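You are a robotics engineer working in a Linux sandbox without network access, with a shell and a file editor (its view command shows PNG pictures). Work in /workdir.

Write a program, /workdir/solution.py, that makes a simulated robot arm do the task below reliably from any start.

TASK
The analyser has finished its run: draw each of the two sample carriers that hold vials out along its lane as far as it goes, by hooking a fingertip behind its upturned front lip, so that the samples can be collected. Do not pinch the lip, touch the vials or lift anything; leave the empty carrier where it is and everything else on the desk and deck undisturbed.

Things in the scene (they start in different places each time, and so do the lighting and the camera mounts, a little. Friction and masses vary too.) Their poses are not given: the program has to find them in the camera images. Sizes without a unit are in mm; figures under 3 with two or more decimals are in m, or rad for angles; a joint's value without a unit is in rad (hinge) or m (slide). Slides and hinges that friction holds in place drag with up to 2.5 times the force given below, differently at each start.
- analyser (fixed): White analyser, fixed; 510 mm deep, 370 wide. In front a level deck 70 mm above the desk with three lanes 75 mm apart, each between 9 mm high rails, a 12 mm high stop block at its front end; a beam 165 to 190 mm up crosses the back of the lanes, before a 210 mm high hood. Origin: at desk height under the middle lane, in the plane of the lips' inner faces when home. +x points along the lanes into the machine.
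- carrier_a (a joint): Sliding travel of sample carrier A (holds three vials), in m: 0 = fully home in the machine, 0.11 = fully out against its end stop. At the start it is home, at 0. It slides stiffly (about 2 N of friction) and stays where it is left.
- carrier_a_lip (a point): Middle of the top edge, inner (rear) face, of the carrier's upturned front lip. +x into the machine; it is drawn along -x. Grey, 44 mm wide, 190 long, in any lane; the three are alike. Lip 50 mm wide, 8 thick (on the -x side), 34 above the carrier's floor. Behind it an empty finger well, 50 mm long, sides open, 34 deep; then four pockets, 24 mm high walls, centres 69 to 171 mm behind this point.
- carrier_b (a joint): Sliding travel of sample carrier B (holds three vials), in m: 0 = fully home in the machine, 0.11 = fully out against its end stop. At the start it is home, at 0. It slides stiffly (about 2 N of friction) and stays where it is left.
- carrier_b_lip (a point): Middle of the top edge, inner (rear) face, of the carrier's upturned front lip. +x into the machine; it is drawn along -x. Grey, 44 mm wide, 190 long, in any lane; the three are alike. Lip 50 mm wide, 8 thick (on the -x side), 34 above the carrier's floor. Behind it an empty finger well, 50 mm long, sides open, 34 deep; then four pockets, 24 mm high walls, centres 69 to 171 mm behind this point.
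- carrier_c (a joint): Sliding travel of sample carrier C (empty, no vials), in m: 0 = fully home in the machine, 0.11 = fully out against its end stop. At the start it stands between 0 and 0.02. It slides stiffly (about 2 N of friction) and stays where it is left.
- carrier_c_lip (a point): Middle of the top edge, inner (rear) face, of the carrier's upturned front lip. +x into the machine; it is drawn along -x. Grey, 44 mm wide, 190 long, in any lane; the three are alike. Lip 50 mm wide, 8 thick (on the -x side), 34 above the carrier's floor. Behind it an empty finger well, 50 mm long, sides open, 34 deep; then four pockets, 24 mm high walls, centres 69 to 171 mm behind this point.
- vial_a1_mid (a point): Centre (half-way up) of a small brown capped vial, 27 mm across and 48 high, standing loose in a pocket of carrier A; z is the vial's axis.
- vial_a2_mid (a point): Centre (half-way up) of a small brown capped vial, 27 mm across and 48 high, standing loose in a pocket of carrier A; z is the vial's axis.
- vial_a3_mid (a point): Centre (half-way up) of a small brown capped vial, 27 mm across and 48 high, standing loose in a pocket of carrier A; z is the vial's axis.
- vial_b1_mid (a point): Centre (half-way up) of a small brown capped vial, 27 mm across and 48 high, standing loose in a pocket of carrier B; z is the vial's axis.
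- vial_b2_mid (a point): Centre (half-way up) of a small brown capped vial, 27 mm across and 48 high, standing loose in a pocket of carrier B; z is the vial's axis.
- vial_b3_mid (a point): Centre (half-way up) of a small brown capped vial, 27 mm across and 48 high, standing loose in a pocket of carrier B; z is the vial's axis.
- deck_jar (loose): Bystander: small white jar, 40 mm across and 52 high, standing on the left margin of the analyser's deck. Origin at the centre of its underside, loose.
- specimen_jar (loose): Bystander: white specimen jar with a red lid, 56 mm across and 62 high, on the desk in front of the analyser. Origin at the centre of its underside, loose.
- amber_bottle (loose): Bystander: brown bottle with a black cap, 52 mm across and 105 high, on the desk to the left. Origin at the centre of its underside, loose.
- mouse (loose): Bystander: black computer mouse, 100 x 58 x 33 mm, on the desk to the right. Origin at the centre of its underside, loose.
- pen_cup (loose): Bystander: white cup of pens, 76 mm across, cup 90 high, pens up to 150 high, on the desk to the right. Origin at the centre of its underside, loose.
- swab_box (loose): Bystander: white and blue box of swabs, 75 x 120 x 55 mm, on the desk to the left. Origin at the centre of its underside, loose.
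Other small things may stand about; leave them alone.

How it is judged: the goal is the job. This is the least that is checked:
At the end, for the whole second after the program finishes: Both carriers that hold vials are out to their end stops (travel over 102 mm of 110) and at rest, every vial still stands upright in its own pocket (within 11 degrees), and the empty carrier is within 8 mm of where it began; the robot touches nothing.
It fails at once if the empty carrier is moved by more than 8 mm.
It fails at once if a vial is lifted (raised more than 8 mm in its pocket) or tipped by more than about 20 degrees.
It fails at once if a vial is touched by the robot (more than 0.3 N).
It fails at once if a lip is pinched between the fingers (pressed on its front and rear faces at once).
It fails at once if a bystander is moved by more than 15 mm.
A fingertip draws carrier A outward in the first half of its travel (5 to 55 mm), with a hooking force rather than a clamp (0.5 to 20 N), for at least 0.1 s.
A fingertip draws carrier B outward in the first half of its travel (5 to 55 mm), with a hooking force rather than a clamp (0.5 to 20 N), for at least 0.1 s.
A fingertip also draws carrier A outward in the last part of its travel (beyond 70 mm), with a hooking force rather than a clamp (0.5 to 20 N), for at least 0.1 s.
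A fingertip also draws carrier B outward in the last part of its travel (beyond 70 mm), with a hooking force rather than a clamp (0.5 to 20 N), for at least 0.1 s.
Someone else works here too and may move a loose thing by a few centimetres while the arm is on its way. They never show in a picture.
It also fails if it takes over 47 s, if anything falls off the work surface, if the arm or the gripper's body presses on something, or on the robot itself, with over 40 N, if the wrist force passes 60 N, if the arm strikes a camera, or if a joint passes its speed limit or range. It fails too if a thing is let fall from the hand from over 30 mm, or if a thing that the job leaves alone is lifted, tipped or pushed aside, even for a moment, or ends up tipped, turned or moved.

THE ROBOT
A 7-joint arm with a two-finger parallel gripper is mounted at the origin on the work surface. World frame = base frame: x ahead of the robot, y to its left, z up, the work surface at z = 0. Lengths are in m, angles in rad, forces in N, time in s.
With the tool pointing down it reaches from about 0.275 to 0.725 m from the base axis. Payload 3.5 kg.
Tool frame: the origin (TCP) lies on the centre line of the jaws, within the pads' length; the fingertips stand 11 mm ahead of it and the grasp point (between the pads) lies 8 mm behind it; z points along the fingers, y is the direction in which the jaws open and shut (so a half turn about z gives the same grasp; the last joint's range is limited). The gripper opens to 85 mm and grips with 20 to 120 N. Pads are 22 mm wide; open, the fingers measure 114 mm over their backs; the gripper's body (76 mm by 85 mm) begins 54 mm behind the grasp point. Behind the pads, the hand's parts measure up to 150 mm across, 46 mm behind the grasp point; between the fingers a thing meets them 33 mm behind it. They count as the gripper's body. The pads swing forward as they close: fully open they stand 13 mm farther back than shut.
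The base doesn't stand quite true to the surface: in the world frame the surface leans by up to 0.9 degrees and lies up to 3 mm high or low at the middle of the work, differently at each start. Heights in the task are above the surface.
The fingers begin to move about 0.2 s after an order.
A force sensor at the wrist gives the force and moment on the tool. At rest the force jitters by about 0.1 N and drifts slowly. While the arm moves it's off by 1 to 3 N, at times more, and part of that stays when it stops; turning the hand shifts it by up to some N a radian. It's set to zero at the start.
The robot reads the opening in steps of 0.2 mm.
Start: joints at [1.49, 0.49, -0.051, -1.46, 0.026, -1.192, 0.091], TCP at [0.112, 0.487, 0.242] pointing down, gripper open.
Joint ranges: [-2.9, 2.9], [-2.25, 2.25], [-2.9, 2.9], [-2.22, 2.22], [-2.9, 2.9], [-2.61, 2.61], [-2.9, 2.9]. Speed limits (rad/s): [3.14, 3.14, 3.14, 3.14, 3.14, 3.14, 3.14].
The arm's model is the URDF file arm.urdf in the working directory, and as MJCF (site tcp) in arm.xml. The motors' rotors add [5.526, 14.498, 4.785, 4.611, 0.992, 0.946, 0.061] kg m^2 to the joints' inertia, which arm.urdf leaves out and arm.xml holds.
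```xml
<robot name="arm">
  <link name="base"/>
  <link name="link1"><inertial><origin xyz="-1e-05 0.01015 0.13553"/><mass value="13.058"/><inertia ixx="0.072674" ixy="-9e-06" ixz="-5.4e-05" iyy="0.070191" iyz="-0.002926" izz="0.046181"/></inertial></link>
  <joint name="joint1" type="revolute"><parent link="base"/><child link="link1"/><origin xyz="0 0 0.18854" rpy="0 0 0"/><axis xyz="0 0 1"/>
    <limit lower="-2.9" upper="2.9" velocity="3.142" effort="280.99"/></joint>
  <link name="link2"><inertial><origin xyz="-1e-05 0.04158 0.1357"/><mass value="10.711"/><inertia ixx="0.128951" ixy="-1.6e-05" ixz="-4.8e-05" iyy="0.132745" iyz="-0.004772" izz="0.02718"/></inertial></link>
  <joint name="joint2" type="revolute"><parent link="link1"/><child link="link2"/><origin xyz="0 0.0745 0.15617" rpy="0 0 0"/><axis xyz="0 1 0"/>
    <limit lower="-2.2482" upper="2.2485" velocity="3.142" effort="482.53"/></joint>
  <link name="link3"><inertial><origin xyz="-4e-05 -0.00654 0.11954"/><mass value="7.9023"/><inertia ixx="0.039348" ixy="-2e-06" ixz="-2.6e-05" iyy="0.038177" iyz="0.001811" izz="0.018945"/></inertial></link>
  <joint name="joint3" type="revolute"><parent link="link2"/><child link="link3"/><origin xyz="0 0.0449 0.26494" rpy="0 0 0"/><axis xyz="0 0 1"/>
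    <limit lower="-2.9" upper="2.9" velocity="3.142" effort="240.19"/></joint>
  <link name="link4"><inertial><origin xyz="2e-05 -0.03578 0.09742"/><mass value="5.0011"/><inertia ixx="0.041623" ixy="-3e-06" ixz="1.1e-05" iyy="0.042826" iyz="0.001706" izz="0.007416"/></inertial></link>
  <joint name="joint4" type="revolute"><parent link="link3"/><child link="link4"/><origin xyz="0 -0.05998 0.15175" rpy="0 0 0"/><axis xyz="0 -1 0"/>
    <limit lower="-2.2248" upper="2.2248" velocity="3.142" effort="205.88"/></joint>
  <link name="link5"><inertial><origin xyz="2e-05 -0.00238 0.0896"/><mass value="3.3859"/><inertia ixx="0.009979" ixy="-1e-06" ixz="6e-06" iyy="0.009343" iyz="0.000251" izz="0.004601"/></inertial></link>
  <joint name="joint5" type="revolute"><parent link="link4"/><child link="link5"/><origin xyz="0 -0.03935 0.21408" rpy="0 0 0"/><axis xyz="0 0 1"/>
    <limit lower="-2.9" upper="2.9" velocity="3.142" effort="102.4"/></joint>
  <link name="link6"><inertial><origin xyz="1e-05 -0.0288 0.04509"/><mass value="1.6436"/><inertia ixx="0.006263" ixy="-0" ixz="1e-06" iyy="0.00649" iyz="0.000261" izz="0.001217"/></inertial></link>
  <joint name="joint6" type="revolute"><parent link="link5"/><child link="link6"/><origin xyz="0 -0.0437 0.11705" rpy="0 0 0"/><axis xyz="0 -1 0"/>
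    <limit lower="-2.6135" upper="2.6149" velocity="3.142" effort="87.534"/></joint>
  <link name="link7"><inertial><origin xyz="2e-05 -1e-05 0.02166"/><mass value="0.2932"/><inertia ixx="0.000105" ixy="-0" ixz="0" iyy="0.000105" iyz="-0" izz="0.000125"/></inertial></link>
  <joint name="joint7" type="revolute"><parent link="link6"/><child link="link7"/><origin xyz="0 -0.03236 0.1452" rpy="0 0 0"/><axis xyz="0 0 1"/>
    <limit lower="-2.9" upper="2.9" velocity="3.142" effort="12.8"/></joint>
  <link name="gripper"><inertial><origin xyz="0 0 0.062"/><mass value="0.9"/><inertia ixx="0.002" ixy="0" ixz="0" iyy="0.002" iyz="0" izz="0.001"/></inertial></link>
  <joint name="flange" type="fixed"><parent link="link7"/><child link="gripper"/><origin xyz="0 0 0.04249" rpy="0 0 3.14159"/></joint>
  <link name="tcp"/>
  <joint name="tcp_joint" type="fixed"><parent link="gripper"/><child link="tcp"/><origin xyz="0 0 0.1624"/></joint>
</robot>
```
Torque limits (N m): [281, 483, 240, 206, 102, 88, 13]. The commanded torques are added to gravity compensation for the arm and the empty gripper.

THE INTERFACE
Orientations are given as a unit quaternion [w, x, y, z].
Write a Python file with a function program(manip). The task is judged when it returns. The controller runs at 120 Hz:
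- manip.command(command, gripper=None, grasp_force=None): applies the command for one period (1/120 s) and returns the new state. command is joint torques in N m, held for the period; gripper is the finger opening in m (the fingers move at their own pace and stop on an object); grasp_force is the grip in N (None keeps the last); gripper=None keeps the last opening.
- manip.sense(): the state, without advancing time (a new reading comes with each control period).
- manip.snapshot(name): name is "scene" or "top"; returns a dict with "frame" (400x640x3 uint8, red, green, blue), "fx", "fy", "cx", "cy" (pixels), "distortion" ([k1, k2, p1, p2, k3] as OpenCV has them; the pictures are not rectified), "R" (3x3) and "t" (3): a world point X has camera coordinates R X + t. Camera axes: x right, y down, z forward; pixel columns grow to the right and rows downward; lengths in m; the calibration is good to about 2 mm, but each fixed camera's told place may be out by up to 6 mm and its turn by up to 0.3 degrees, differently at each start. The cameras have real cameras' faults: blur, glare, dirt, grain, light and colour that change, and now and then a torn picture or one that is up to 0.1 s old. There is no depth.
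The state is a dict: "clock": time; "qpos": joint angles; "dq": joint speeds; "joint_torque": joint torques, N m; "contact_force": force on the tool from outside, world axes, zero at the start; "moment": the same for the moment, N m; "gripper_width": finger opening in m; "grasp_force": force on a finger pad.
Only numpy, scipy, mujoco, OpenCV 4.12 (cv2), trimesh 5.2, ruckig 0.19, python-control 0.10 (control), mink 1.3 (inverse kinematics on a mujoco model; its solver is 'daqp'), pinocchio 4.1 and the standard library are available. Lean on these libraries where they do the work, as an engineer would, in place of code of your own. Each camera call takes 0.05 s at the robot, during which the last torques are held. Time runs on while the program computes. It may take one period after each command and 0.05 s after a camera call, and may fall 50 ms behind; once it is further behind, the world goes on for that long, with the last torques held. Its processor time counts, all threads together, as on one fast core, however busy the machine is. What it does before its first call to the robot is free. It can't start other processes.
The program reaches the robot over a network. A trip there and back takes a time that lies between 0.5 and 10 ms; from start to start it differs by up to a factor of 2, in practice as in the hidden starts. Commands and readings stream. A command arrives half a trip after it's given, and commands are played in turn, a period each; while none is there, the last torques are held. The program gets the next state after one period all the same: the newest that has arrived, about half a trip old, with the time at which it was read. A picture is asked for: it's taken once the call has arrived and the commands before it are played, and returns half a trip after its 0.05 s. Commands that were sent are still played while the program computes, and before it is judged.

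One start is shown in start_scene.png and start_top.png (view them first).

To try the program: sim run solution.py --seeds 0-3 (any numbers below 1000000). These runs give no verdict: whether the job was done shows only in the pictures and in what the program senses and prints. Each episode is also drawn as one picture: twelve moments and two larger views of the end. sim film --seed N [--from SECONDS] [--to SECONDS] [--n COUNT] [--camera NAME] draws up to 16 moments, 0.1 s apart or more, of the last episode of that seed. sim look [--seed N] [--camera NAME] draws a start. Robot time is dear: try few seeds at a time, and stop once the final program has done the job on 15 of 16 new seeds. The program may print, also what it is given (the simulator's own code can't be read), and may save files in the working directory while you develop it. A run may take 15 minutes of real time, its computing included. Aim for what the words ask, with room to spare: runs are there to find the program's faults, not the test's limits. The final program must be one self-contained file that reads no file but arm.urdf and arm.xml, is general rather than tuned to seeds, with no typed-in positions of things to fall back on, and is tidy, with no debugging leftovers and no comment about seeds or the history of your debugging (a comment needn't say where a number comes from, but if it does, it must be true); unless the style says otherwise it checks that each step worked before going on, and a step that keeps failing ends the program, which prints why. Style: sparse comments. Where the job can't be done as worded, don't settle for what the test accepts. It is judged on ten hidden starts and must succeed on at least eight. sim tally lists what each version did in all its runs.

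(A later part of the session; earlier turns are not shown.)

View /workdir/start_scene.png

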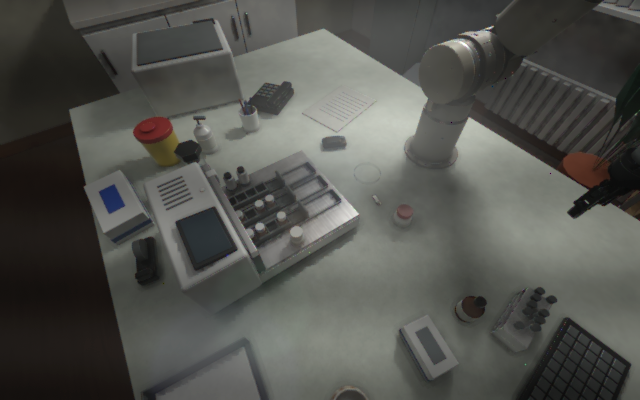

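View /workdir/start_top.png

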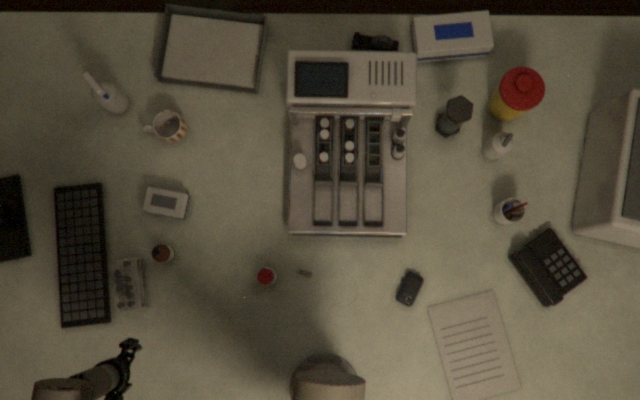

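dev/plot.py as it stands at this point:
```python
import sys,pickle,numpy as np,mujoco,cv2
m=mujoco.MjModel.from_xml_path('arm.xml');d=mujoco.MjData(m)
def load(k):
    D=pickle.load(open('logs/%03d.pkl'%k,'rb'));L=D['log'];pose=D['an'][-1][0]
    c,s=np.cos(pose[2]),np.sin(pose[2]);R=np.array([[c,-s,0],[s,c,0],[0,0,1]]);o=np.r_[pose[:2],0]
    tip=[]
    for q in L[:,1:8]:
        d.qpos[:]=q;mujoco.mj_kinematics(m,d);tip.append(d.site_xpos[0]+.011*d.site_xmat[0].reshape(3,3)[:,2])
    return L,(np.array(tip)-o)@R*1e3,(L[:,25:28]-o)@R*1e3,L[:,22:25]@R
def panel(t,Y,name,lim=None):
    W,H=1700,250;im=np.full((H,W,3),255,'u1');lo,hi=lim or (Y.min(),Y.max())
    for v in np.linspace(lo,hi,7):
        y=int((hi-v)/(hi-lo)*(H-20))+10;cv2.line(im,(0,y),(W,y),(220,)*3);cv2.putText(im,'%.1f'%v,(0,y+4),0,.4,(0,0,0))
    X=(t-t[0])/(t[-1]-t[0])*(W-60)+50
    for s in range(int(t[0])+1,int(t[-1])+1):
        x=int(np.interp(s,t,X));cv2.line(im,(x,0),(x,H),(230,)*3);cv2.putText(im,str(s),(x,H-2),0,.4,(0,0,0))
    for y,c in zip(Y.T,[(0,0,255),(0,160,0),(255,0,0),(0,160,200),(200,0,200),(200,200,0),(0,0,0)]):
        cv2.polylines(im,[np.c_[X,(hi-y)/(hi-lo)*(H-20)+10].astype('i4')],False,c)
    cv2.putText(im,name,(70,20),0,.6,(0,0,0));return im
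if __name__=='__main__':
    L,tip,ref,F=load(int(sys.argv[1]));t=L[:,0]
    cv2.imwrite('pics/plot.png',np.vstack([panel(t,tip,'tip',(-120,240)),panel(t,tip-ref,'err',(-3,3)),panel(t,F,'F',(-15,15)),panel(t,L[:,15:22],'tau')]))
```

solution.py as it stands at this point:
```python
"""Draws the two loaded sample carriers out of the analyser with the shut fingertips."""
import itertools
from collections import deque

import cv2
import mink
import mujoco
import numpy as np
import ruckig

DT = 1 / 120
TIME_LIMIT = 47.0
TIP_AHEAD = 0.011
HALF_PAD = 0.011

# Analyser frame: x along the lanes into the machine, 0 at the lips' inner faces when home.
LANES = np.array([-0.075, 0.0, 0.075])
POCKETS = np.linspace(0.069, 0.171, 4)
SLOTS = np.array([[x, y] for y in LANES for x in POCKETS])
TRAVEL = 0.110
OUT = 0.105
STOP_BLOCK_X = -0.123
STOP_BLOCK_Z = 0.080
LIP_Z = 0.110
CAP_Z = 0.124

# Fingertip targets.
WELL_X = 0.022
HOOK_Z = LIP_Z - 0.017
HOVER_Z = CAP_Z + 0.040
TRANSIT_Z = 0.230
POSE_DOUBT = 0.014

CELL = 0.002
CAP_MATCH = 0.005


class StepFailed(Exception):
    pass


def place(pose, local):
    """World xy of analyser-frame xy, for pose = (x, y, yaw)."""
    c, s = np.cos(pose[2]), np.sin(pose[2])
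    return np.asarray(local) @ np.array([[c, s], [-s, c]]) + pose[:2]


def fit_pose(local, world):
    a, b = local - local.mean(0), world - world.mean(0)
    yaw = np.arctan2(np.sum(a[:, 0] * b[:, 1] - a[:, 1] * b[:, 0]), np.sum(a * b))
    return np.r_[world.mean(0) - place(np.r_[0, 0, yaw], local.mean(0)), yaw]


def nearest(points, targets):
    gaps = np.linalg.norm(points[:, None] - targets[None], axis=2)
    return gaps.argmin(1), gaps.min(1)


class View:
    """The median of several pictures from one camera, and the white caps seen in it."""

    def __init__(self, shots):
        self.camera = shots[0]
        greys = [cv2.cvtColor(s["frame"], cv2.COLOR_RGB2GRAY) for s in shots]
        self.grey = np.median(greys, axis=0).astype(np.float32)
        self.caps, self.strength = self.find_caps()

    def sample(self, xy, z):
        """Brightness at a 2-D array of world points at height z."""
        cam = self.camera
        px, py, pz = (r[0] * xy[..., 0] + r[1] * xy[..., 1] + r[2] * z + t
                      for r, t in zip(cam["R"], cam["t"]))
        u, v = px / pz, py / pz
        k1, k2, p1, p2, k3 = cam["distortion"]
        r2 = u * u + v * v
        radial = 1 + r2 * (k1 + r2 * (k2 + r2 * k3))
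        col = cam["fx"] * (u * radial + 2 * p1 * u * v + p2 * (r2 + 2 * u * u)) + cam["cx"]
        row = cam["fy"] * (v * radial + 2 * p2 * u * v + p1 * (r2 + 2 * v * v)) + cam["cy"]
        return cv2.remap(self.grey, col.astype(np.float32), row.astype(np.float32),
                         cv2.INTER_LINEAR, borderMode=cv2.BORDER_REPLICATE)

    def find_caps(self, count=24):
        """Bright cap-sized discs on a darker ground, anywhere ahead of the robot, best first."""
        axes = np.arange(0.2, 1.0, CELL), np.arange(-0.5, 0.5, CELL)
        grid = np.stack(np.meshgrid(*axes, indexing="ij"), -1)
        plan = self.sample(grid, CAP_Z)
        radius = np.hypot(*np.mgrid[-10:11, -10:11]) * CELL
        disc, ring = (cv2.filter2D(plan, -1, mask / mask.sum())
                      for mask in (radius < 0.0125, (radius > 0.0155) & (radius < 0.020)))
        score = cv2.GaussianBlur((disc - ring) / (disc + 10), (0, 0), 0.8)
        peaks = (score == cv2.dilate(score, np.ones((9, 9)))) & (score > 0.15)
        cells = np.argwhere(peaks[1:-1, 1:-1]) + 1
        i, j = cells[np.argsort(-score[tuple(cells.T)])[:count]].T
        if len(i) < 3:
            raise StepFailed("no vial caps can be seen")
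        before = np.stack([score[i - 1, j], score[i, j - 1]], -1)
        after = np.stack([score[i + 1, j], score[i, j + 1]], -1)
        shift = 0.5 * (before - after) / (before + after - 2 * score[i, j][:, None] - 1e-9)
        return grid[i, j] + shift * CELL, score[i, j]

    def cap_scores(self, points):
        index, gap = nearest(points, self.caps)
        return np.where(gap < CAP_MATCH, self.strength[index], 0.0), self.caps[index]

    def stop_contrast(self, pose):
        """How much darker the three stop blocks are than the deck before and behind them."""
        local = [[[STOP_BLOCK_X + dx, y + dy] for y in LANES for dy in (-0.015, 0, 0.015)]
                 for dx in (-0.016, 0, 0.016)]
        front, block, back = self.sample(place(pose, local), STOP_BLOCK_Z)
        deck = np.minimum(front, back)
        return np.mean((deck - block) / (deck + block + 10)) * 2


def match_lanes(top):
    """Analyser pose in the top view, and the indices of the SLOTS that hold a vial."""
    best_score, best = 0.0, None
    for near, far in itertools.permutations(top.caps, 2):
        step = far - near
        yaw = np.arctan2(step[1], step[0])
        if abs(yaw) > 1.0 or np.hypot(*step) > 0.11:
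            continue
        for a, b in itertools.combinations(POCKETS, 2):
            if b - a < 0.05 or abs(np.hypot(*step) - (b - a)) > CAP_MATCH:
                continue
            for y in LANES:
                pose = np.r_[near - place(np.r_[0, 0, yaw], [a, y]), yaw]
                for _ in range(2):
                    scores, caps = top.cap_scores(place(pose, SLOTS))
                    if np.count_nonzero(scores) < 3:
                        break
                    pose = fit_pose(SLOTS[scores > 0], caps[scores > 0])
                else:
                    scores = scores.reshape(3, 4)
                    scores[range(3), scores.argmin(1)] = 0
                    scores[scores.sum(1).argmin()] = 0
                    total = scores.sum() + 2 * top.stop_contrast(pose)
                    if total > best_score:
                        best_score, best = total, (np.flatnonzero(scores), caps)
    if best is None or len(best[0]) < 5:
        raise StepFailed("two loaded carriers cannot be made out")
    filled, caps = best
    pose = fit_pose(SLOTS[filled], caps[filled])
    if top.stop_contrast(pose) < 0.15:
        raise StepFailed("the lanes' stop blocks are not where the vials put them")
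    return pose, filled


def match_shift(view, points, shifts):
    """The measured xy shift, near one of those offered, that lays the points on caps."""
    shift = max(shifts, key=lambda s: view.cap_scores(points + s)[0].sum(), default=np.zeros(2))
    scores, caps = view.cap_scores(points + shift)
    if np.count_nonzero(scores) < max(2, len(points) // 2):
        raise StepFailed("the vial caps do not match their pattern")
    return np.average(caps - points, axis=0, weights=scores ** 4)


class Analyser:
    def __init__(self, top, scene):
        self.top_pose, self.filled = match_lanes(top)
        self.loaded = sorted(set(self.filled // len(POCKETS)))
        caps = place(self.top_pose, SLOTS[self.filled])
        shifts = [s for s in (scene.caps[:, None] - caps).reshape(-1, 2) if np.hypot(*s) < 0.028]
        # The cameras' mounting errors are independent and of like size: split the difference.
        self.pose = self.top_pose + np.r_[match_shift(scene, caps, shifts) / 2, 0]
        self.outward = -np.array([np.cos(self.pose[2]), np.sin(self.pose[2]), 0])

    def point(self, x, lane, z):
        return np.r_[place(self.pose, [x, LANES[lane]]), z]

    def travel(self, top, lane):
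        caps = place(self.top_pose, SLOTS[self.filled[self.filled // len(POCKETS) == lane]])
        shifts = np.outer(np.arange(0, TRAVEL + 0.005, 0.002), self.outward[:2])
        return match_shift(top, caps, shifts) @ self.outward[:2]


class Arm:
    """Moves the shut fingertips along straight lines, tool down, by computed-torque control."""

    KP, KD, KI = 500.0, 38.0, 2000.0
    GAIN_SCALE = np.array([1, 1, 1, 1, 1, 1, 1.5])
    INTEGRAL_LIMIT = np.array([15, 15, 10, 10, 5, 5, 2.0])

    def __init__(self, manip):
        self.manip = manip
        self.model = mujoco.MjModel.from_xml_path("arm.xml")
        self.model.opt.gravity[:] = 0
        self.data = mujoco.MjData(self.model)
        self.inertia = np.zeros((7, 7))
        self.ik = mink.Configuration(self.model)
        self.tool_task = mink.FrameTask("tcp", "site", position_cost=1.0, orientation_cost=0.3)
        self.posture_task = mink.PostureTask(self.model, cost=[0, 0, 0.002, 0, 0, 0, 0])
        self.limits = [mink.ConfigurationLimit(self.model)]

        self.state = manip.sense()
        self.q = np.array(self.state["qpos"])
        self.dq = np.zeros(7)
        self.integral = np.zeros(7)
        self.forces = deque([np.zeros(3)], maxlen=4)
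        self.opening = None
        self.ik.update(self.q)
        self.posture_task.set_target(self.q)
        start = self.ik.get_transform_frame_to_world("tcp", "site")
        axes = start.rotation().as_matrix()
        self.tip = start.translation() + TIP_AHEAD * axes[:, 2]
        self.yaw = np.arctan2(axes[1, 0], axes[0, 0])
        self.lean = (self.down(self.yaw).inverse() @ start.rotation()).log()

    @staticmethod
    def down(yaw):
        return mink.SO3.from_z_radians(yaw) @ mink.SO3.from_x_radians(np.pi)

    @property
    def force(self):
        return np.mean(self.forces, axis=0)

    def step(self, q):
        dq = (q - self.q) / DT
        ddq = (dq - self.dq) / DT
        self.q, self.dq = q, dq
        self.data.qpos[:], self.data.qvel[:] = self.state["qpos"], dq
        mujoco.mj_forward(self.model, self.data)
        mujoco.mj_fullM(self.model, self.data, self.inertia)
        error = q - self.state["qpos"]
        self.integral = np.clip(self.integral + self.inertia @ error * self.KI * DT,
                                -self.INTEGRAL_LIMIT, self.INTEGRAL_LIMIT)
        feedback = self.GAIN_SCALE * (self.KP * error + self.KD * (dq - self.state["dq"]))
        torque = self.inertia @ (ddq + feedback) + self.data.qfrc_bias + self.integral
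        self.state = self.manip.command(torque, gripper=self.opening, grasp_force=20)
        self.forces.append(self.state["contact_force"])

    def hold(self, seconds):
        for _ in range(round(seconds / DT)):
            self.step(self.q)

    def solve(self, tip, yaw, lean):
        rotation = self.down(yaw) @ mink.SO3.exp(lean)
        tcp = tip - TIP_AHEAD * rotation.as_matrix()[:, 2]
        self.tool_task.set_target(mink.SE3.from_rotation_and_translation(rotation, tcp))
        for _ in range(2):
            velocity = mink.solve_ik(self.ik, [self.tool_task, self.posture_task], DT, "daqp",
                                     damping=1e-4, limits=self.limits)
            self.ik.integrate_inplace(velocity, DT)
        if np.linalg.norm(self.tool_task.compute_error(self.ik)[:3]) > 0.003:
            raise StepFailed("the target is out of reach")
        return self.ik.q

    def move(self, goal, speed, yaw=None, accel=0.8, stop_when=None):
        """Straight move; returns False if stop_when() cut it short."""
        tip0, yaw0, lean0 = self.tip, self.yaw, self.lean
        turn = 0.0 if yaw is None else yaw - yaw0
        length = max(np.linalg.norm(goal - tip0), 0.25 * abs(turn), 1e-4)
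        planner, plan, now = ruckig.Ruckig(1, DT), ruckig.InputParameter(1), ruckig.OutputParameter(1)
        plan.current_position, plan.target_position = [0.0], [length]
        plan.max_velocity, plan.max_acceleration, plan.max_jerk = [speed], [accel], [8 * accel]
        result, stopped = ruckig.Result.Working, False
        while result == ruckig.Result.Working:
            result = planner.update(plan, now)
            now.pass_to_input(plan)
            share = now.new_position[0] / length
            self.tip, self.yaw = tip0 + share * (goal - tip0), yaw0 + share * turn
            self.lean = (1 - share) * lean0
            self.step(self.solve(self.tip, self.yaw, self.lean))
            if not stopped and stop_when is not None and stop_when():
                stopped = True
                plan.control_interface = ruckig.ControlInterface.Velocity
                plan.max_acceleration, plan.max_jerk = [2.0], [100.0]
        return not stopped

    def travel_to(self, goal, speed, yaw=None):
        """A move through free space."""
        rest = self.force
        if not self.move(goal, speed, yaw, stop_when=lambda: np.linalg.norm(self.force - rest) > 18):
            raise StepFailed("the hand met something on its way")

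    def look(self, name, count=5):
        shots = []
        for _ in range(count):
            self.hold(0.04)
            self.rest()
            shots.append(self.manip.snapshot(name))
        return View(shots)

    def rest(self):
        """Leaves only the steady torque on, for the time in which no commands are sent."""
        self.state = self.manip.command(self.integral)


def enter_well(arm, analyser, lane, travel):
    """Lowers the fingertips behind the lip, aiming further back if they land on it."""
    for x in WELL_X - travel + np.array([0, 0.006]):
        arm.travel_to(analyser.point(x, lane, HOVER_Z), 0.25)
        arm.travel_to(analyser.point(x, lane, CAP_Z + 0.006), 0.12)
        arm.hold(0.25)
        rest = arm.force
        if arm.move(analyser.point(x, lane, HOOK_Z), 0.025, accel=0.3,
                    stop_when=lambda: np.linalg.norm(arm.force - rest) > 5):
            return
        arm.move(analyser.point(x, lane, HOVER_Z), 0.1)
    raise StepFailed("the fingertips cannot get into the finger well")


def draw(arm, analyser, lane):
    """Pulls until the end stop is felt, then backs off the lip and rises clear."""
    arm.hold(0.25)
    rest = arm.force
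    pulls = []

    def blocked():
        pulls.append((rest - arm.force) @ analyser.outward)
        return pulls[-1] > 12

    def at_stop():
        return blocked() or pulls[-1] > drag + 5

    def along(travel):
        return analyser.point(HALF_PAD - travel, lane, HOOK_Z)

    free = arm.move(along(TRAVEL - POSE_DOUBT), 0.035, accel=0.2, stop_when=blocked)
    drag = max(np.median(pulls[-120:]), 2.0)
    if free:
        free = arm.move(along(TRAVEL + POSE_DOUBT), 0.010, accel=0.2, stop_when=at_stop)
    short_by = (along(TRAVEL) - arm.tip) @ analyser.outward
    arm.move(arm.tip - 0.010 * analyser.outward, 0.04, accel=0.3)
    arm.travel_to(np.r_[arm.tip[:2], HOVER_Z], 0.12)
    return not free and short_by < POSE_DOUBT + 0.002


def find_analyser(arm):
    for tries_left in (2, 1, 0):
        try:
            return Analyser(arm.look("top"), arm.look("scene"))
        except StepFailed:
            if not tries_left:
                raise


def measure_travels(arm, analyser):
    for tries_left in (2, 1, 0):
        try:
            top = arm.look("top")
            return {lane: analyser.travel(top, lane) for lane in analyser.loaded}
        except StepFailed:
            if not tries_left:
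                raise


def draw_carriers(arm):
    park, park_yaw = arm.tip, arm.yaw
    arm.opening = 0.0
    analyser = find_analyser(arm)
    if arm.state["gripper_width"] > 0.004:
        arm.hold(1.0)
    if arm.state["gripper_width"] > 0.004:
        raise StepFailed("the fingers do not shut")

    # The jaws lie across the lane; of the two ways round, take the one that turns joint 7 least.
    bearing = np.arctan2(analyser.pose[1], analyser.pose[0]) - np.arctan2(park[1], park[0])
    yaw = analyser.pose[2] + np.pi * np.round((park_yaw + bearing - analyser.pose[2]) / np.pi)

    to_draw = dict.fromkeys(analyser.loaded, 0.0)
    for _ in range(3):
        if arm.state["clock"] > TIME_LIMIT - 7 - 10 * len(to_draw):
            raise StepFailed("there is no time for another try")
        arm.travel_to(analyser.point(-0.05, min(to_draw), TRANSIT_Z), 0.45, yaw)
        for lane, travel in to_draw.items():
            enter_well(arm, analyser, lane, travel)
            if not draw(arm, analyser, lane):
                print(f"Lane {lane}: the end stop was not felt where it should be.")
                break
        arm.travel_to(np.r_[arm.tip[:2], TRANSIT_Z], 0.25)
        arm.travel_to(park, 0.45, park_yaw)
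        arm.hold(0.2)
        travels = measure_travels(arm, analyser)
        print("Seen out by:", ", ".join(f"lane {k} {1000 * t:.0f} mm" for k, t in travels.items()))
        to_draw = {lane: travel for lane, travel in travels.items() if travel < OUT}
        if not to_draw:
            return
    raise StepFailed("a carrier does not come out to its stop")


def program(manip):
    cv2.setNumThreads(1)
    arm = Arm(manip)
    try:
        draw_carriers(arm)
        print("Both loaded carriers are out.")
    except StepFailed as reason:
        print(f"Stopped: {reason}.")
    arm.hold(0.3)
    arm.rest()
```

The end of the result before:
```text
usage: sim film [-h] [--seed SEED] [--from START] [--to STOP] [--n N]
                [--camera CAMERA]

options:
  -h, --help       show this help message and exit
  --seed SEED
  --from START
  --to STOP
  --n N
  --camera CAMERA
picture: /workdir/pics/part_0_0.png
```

```bash
cd /workdir; sed -i 's/cost=\[0, 0, 0.002, 0, 0, 0, 0\]/cost=[0, 0, 0.1, 0, 0, 0, 0]/' solution.py
cat solution.py - > dev/probe.py <<'E'

def program(manip):
    arm=Arm(manip); arm.opening=0.0
    A=find_analyser(arm); lane=A.loaded[0]
    yaw=A.pose[2]+np.pi*np.round((arm.yaw-1.35-A.pose[2])/np.pi)
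    arm.travel_to(A.point(-0.05,lane,TRANSIT_Z),.45,yaw)
    for x,z0 in((-0.05,.085),(-0.008,.125),(0.022,.092)):
        arm.travel_to(A.point(x,lane,.135),.15); arm.move(A.point(x,lane,z0),.05); arm.hold(.3); r=arm.force
        hit=not arm.move(A.point(x,lane,z0-.03),.008,stop_when=lambda:arm.force[2]-r[2]>3)
        print(x,hit,arm.tip[2],arm.force-r)
        arm.move(A.point(x,lane,.135),.1)
E
sim run dev/probe.py --seeds 3-3
```

```text
seed 3: ran (19.09 s)
  peaks (forces smoothed over 0.04 s; joint_speed as a share of its limit): {'wrist_N': 4.64, 'joint_speed': 0.4}
  printed:
    -0.05 True 0.067144621870528 [-1.83628931  1.0683751   6.33144633]
    -0.008 True 0.10881128853719466 [-1.01672744  0.94162511  5.16939248]
    0.022 True 0.07527795520386132 [-1.22123254  1.17875909  5.67036552]
seed 3 drawn, picture: /workdir/pics/film_10_3.png
1 run
```

```bash
cd /workdir; python3 - <<'E'
s=open('solution.py').read()
s=s.replace("LIP_Z = 0.110","LIP_Z = 0.112").replace("CAP_Z = 0.124","CAP_Z = 0.126")
a=s.index("def find_analyser");b=s.index("def draw_carriers")
s=s[:a]+'''def retry(step, *args):
    for _ in range(2):
        with contextlib.suppress(StepFailed):
            return step(*args)
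    return step(*args)


def find_analyser(arm):
    return Analyser(arm.look("top"), arm.look("scene"))


def measure_travels(arm, analyser):
    top = arm.look("top")
    return {lane: analyser.travel(top, lane) for lane in analyser.loaded}


'''+s[b:]
s=s.replace("analyser = find_analyser(arm)","analyser = retry(find_analyser, arm)").replace("travels = measure_travels(arm, analyser)","travels = retry(measure_travels, arm, analyser)")
s=s.replace("import itertools","import contextlib\nimport itertools")
s=s.replace("TIME_LIMIT - 7 - 10 * len(to_draw)","TIME_LIMIT - ROUND_TRIP_TIME - DRAW_TIME * len(to_draw)").replace("TIME_LIMIT = 47.0\n","TIME_LIMIT = 47.0\nROUND_TRIP_TIME = 7.0\nDRAW_TIME = 10.5\n")
s=s.replace('''    """Pulls until the end stop is felt, then backs off the lip and rises clear."""''','''    """Pulls until the end stop is felt and rises clear; returns whether it was felt in place."""''')
open('solution.py','w').write(s)
E
cat > dev/stats.py <<'E'
import sys;sys.path.insert(0,'dev')
from plot import *
for k in map(int,sys.argv[1:]):
    L,tip,ref,F=load(k);low=np.flatnonzero(ref[:,2]<95.01);segs=np.split(low,np.flatnonzero(np.diff(low)>1)+1)
    for s in segs:
        f=F[s]-F[s[5:25]].mean(0);i=np.argmax(f[:,0]>1.5)
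        pre=F[s[0]-200:s[0]]-F[s[0]-220:s[0]-200].mean(0)
        mid=(tip[s,0]<0)&(tip[s,0]>-90)
        print(k,'contact x %.1f stop x %.1f (nominal 11, -99) drag %.1f..%.1f peak %.1f |F| %.1f descent %.1f'%(tip[s[i],0],tip[s,0].min(),f[mid,0][:350].min(),f[mid,0][:350].max(),f[:,0].max(),np.linalg.norm(f,axis=1).max(),np.linalg.norm(pre,axis=1).max()),'tau',np.abs(L[:,15:22]).max().round())
E
cat solution.py dev/wrap.py > dev/logged.py; time sim run dev/logged.py --seeds 1-2;  sim run dev/logged.py --seeds 6-6; python3 dev/stats.py 1 2 3
```

```text
seed 1: ran (28.39 s, 0.17 s of it while the program computed)
  peaks (forces smoothed over 0.04 s; joint_speed as a share of its limit): {'wrist_N': 10.51, 'joint_speed': 0.34}
  printed:
    [0.59969979 0.11705355 0.26932021] [0.59465414 0.11841113 0.26932021] [0 2 3 4 5 7]
    Seen out by: lane 0 109 mm, lane 1 109 mm
    Both loaded carriers are out.
    log 1
seed 2: ran (28.48 s)
  peaks (forces smoothed over 0.04 s; joint_speed as a share of its limit): {'wrist_N': 11.76, 'joint_speed': 0.36}
  printed:
    [ 0.59014219 -0.04368841 -0.24901835] [ 0.59387711 -0.04773642 -0.24901835] [ 4  5  7  8 10 11]
    Seen out by: lane 1 110 mm, lane 2 110 mm
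    Both loaded carriers are out.
    log 2
seed 1 drawn, picture: /workdir/pics/film_12_1.png
seed 2 drawn, picture: /workdir/pics/film_12_2.png
2 run
seed 6: ran (28.45 s)
  peaks (forces smoothed over 0.04 s; joint_speed as a share of its limit): {'wrist_N': 11.41, 'joint_speed': 0.36}
  printed:
    [ 0.60383551 -0.03963973 -0.06604386] [ 0.60035767 -0.04127924 -0.06604386] [ 4  6  7  8  9 11]
    Seen out by: lane 1 110 mm, lane 2 109 mm
    Both loaded carriers are out.
    log 3
seed 6 drawn, picture: /workdir/pics/film_13_6.png
1 run
1 contact x 10.8 stop x -99.2 (nominal 11, -99) drag 4.1..5.5 peak 10.9 |F| 10.9 descent 1.2 tau 50.0
1 contact x 10.7 stop x -99.2 (nominal 11, -99) drag 2.7..4.3 peak 9.5 |F| 10.1 descent 1.0 tau 50.0
2 contact x 10.1 stop x -99.9 (nominal 11, -99) drag 3.8..5.4 peak 11.0 |F| 13.6 descent 1.2 tau 50.0
2 contact x 9.8 stop x -100.2 (nominal 11, -99) drag 3.6..5.3 peak 11.1 |F| 13.7 descent 1.2 tau 50.0
3 contact x 10.1 stop x -99.9 (nominal 11, -99) drag 4.7..6.4 peak 12.0 |F| 12.6 descent 1.2 tau 50.0
3 contact x 10.7 stop x -99.2 (nominal 11, -99) drag 2.0..3.8 peak 9.6 |F| 10.0 descent 1.0 tau 50.0

real	1m33.305s
user	0m0.057s
sys	0m0.012s
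```

```bash
cd /workdir; sim run solution.py --seeds 100-103; sim run solution.py --seeds 104-107
```

```text
seed 100: ran (27.81 s)
  peaks (forces smoothed over 0.04 s; joint_speed as a share of its limit): {'wrist_N': 10.83, 'joint_speed': 0.39}
  printed:
    Seen out by: lane 1 109 mm, lane 2 109 mm
    Both loaded carriers are out.
seed 101: ran (28.58 s)
  peaks (forces smoothed over 0.04 s; joint_speed as a share of its limit): {'wrist_N': 14.33, 'joint_speed': 0.36}
  printed:
    Seen out by: lane 1 110 mm, lane 2 110 mm
    Both loaded carriers are out.
seed 102: ran (28.45 s, 0.06 s of it while the program computed)
  peaks (forces smoothed over 0.04 s; joint_speed as a share of its limit): {'wrist_N': 13.77, 'joint_speed': 0.37}
  printed:
    Seen out by: lane 0 110 mm, lane 1 109 mm
    Both loaded carriers are out.
seed 103: ran (27.8 s, 0.12 s of it while the program computed)
  peaks (forces smoothed over 0.04 s; joint_speed as a share of its limit): {'wrist_N': 13.34, 'joint_speed': 0.35}
  printed:
    Seen out by: lane 0 109 mm, lane 1 110 mm
    Both loaded carriers are out.
seed 100 drawn, picture: /workdir/pics/film_17_100.png
seed 101 drawn, picture: /workdir/pics/film_17_101.png
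seed 102 drawn, picture: /workdir/pics/film_17_102.png
seed 103 drawn, picture: /workdir/pics/film_17_103.png
4 run
seed 104: ran (27.44 s, 0.07 s of it while the program computed)
  peaks (forces smoothed over 0.04 s; joint_speed as a share of its limit): {'wrist_N': 11.3, 'joint_speed': 0.36}
  printed:
    Seen out by: lane 0 109 mm, lane 2 109 mm
    Both loaded carriers are out.
seed 105: ran (28.35 s)
  peaks (forces smoothed over 0.04 s; joint_speed as a share of its limit): {'wrist_N': 11.14, 'joint_speed': 0.34}
  printed:
    Seen out by: lane 0 110 mm, lane 1 109 mm
    Both loaded carriers are out.
seed 106: ran (28.79 s, 0.2 s of it while the program computed)
  peaks (forces smoothed over 0.04 s; joint_speed as a share of its limit): {'wrist_N': 12.51, 'joint_speed': 0.4}
  printed:
    Seen out by: lane 0 110 mm, lane 1 110 mm
    Both loaded carriers are out.
seed 107: ran (29.15 s, 0.23 s of it while the program computed)
  peaks (forces smoothed over 0.04 s; joint_speed as a share of its limit): {'wrist_N': 10.03, 'joint_speed': 0.37}
  printed:
    Seen out by: lane 0 109 mm, lane 2 109 mm
    Both loaded carriers are out.
seed 104 drawn, picture: /workdir/pics/film_21_104.png
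seed 105 drawn, picture: /workdir/pics/film_21_105.png
seed 106 drawn, picture: /workdir/pics/film_21_106.png
seed 107 drawn, picture: /workdir/pics/film_21_107.png
4 run
```

```bash
cd /workdir; cat > dev/sheet.py <<'E'
import sys,glob,cv2,numpy as np
T=[]
for s in sys.argv[1:]:
    im=cv2.imread(sorted(glob.glob(f'pics/film_*_{s}.png'))[-1])
    a=cv2.resize(im[55:205,20:240],None,fx=2.2,fy=2.2,interpolation=cv2.INTER_CUBIC)
    b=cv2.resize(im[505:655,920:1140],None,fx=2.2,fy=2.2,interpolation=cv2.INTER_CUBIC)
    c=cv2.resize(im[715:1015,170:450],(308,330),interpolation=cv2.INTER_CUBIC)
    r=np.hstack([a,b,c]);r=np.clip(r*(235/np.percentile(r,99)),0,255).astype('u1');cv2.putText(r,s,(5,20),0,.7,(0,255,255),2);T.append(r)
cv2.imwrite('pics/sheet_%s.png'%sys.argv[1],np.vstack(T))
E
python3 dev/sheet.py 100 101 102 103; python3 dev/sheet.py 104 105 106 107
```

View /workdir/pics/sheet_100.png

View /workdir/pics/sheet_104.png

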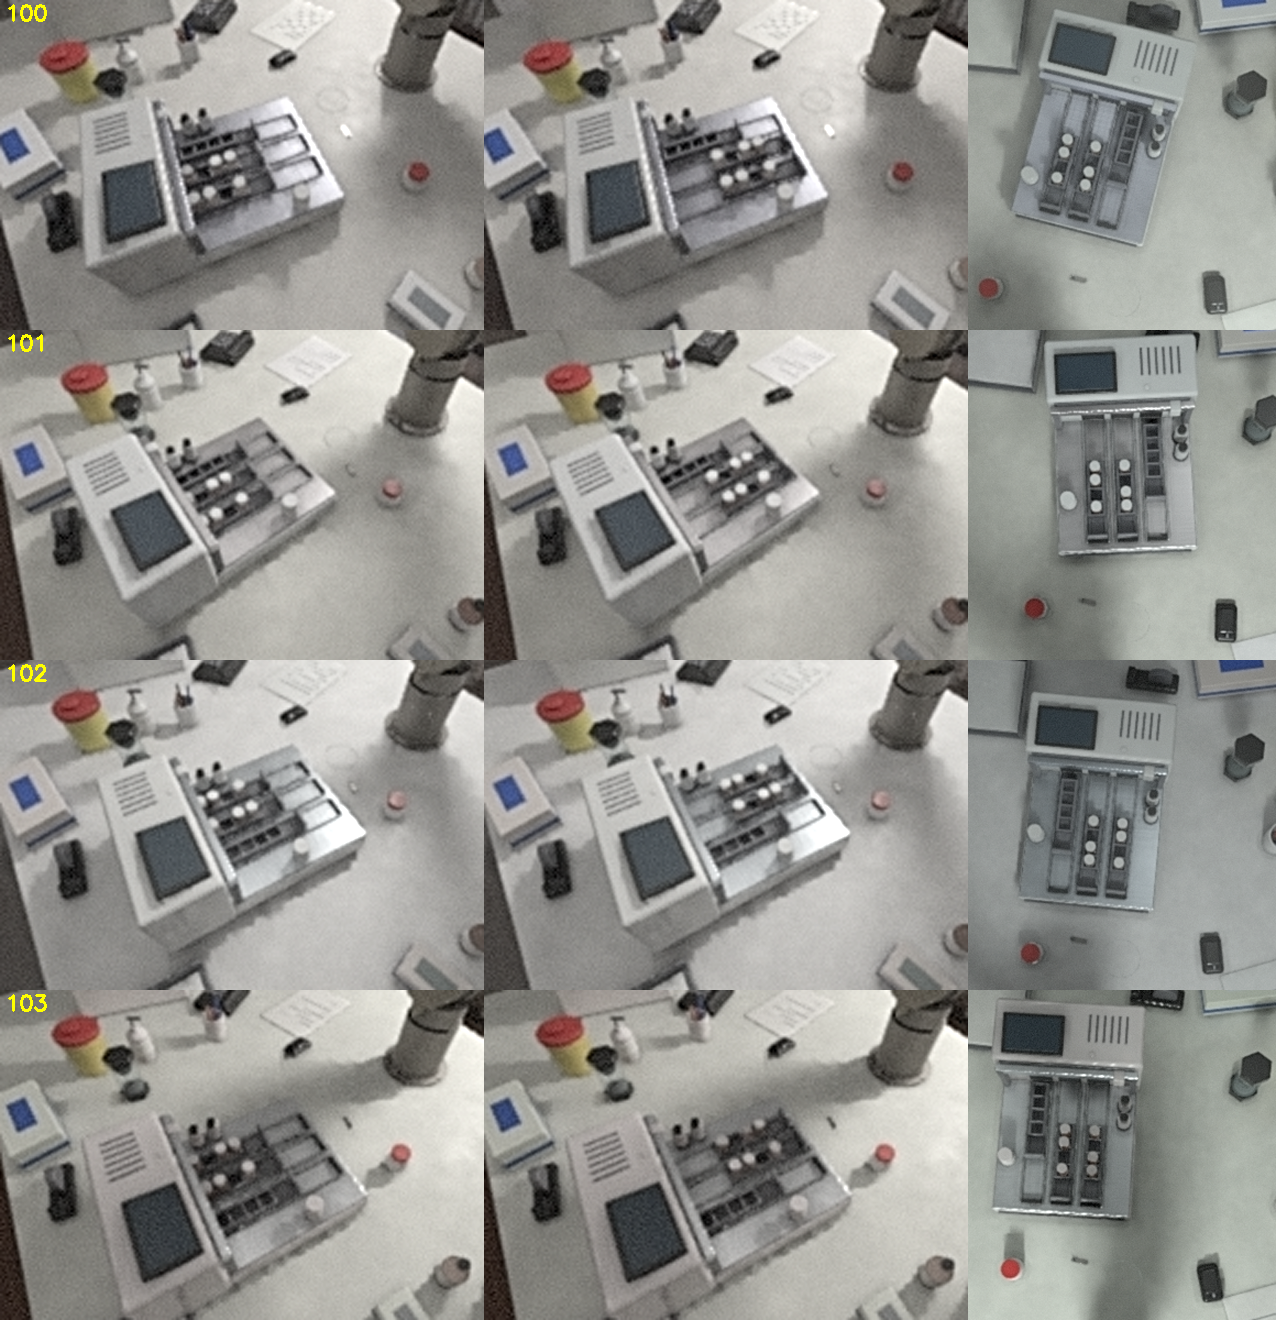

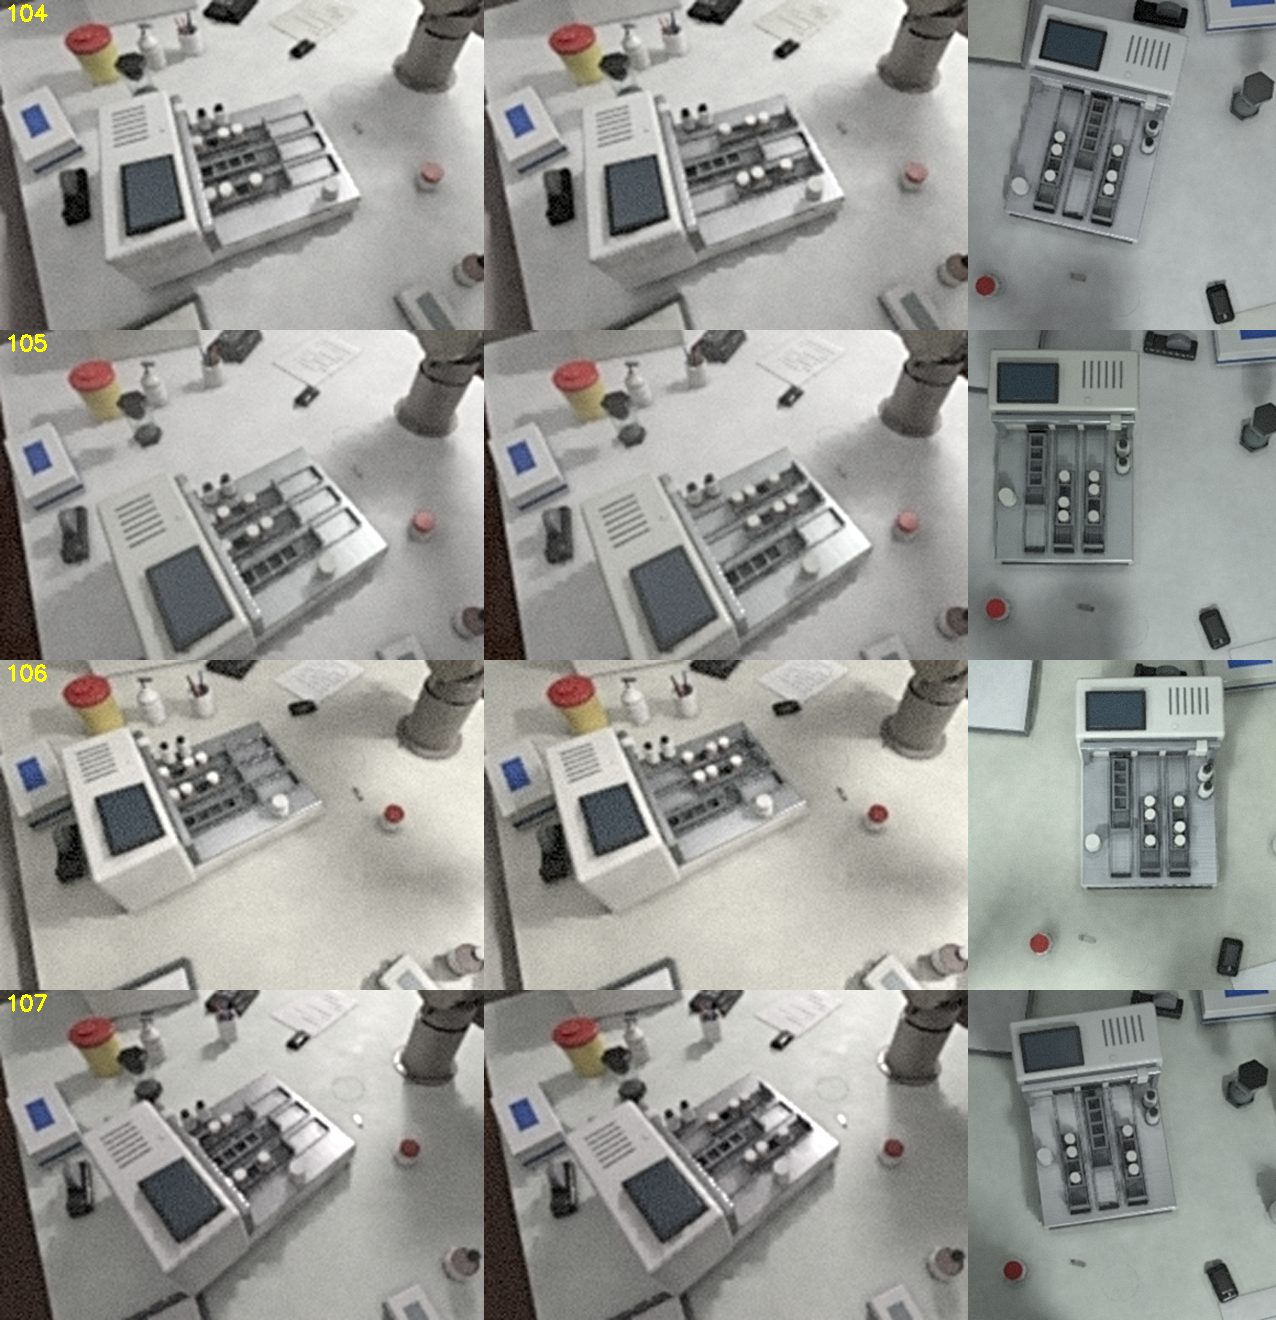

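```bash
cd /workdir; (sim run solution.py --seeds 108-111; sim run solution.py --seeds 112-115) | grep -v drawn; python3 dev/sheet.py 108 109 110 111; python3 dev/sheet.py 112 113 114 115; sim tally
```

View /workdir/pics/sheet_108.png

View /workdir/pics/sheet_112.png

```text
seed 108: ran (27.67 s, 0.12 s of it while the program computed)
  peaks (forces smoothed over 0.04 s; joint_speed as a share of its limit): {'wrist_N': 13.74, 'joint_speed': 0.36}
  printed:
    Seen out by: lane 0 110 mm, lane 2 109 mm
    Both loaded carriers are out.
seed 109: ran (27.77 s, 0.15 s of it while the program computed)
  peaks (forces smoothed over 0.04 s; joint_speed as a share of its limit): {'wrist_N': 12.33, 'joint_speed': 0.35}
  printed:
    Seen out by: lane 0 109 mm, lane 1 110 mm
    Both loaded carriers are out.
seed 110: ran (26.82 s, 0.08 s of it while the program computed)
  peaks (forces smoothed over 0.04 s; joint_speed as a share of its limit): {'wrist_N': 12.52, 'joint_speed': 0.37}
  printed:
    Seen out by: lane 0 110 mm, lane 2 110 mm
    Both loaded carriers are out.
seed 111: ran (27.87 s, 0.07 s of it while the program computed)
  peaks (forces smoothed over 0.04 s; joint_speed as a share of its limit): {'wrist_N': 10.75, 'joint_speed': 0.38}
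  printed:
    Seen out by: lane 1 109 mm, lane 2 109 mm
    Both loaded carriers are out.
4 run
seed 112: ran (28.27 s, 0.07 s of it while the program computed)
  peaks (forces smoothed over 0.04 s; joint_speed as a share of its limit): {'wrist_N': 14.28, 'joint_speed': 0.36}
  printed:
    Seen out by: lane 0 109 mm, lane 2 109 mm
    Both loaded carriers are out.
seed 113: ran (28.84 s, 0.14 s of it while the program computed)
  peaks (forces smoothed over 0.04 s; joint_speed as a share of its limit): {'wrist_N': 11.75, 'joint_speed': 0.4}
  printed:
    Seen out by: lane 0 109 mm, lane 1 110 mm
    Both loaded carriers are out.
seed 114: ran (27.96 s, 0.06 s of it while the program computed)
  peaks (forces smoothed over 0.04 s; joint_speed as a share of its limit): {'wrist_N': 11.69, 'joint_speed': 0.39}
  printed:
    Seen out by: lane 0 110 mm, lane 1 109 mm
    Both loaded carriers are out.
seed 115: ran (28.71 s, 0.09 s of it while the program computed)
  peaks (forces smoothed over 0.04 s; joint_speed as a share of its limit): {'wrist_N': 11.74, 'joint_speed': 0.36}
  printed:
    Seen out by: lane 0 110 mm, lane 2 109 mm
    Both loaded carriers are out.
4 run
version 1, dev/grab.py: 8 runs, on seeds 0-7; peak wrist force 1 N, highest fall 0 mm, largest shift of a thing to be left alone 0 mm
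version 2, dev/logged.py: 1 runs, on seeds 0; peak wrist force 10 N, highest fall 0 mm, largest shift of a thing to be left alone 0 mm
version 3, dev/probe.py: 1 runs, on seeds 3; peak wrist force 5 N, highest fall 0 mm, largest shift of a thing to be left alone 0 mm
version 4, dev/logged.py: 3 runs, on seeds 1-2,6; peak wrist force 12 N, highest fall 0 mm, largest shift of a thing to be left alone 0 mm
version 5, solution.py as it stands: 16 runs, on seeds 100-115; peak wrist force 14 N, highest fall 0 mm, largest shift of a thing to be left alone 0 mm
```

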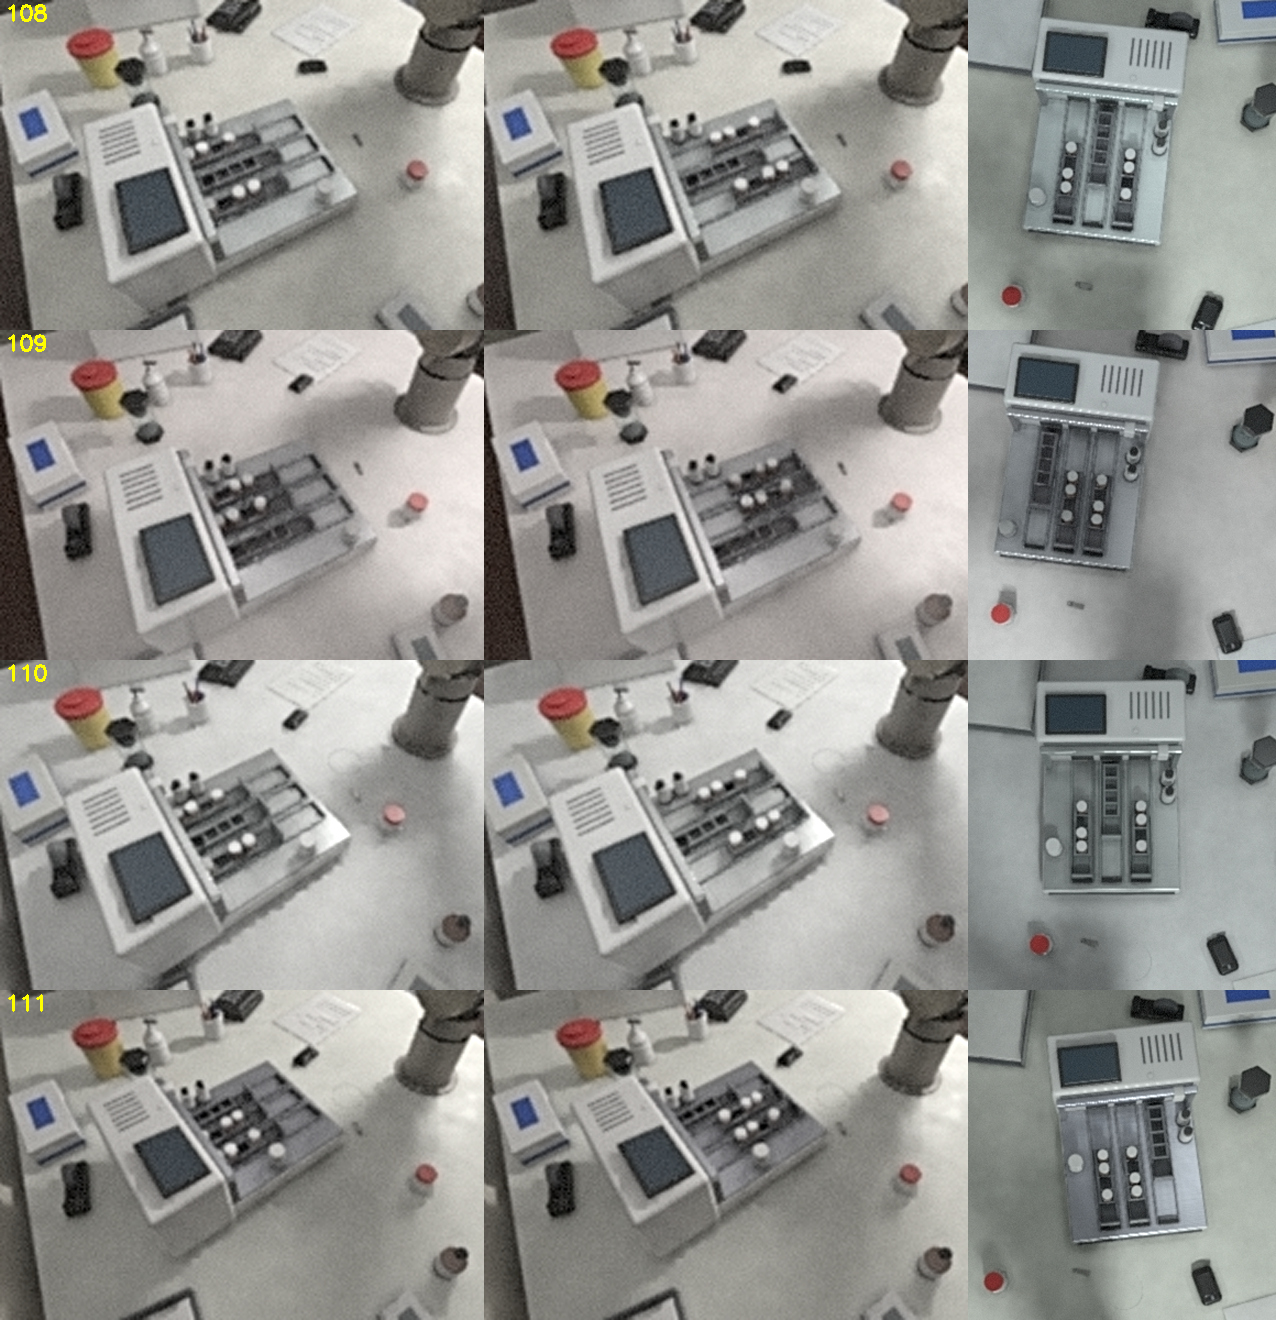

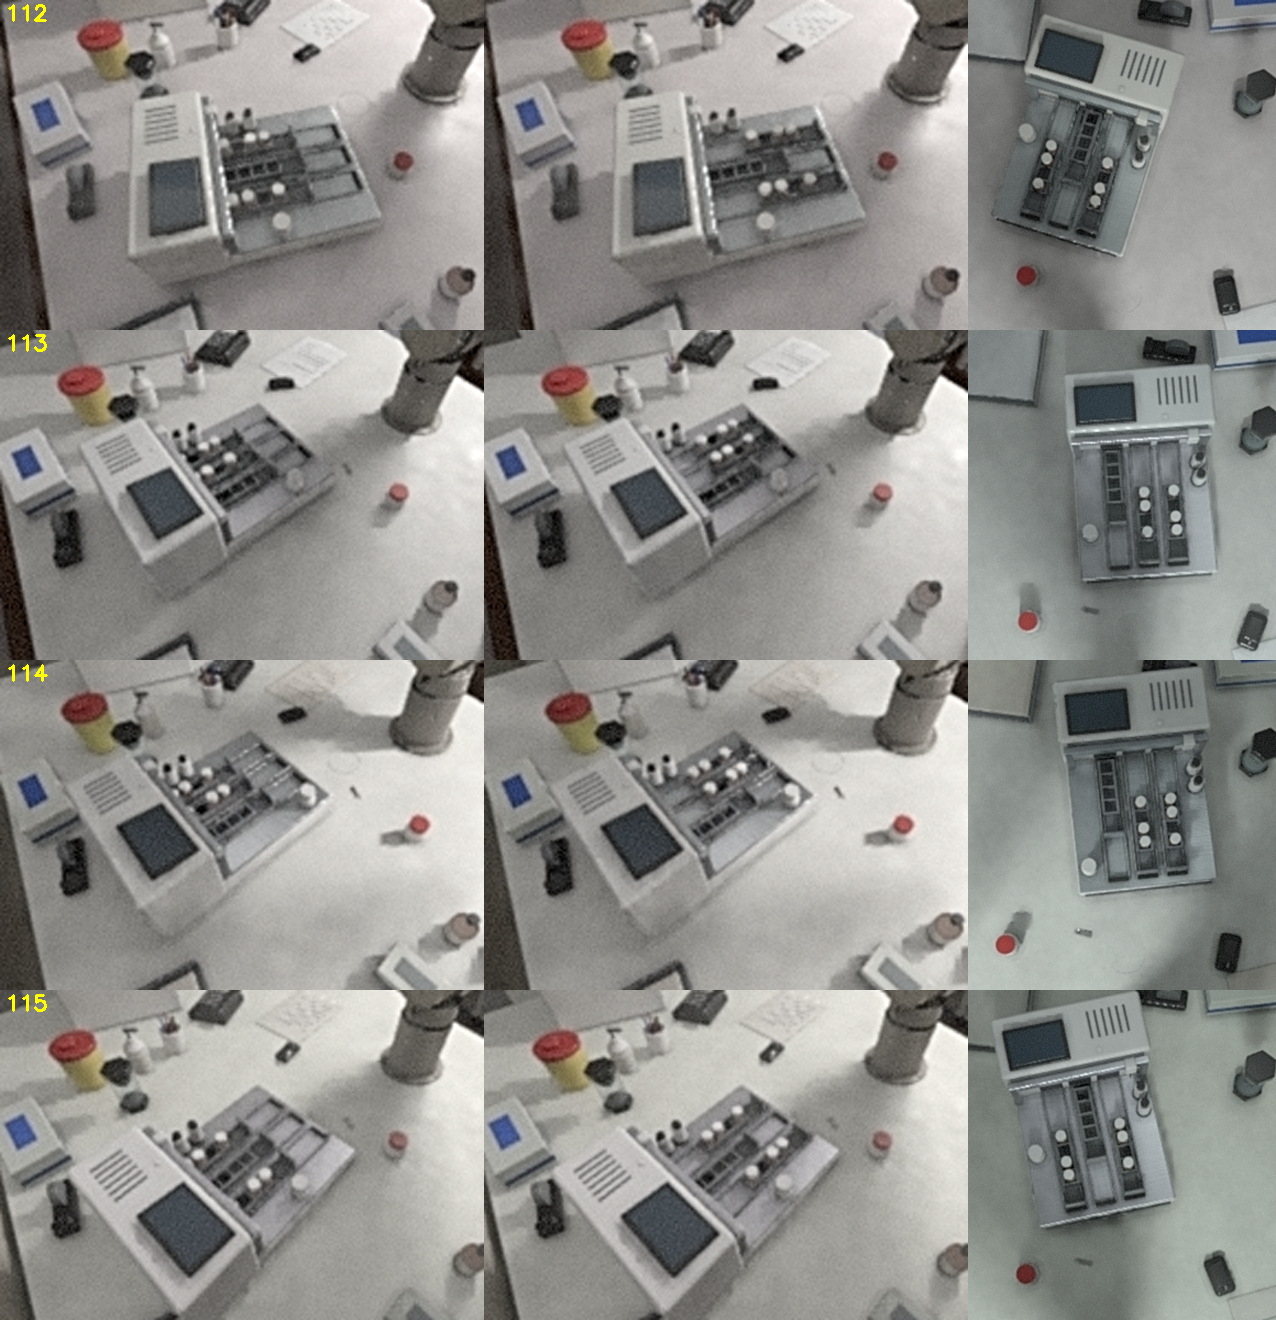

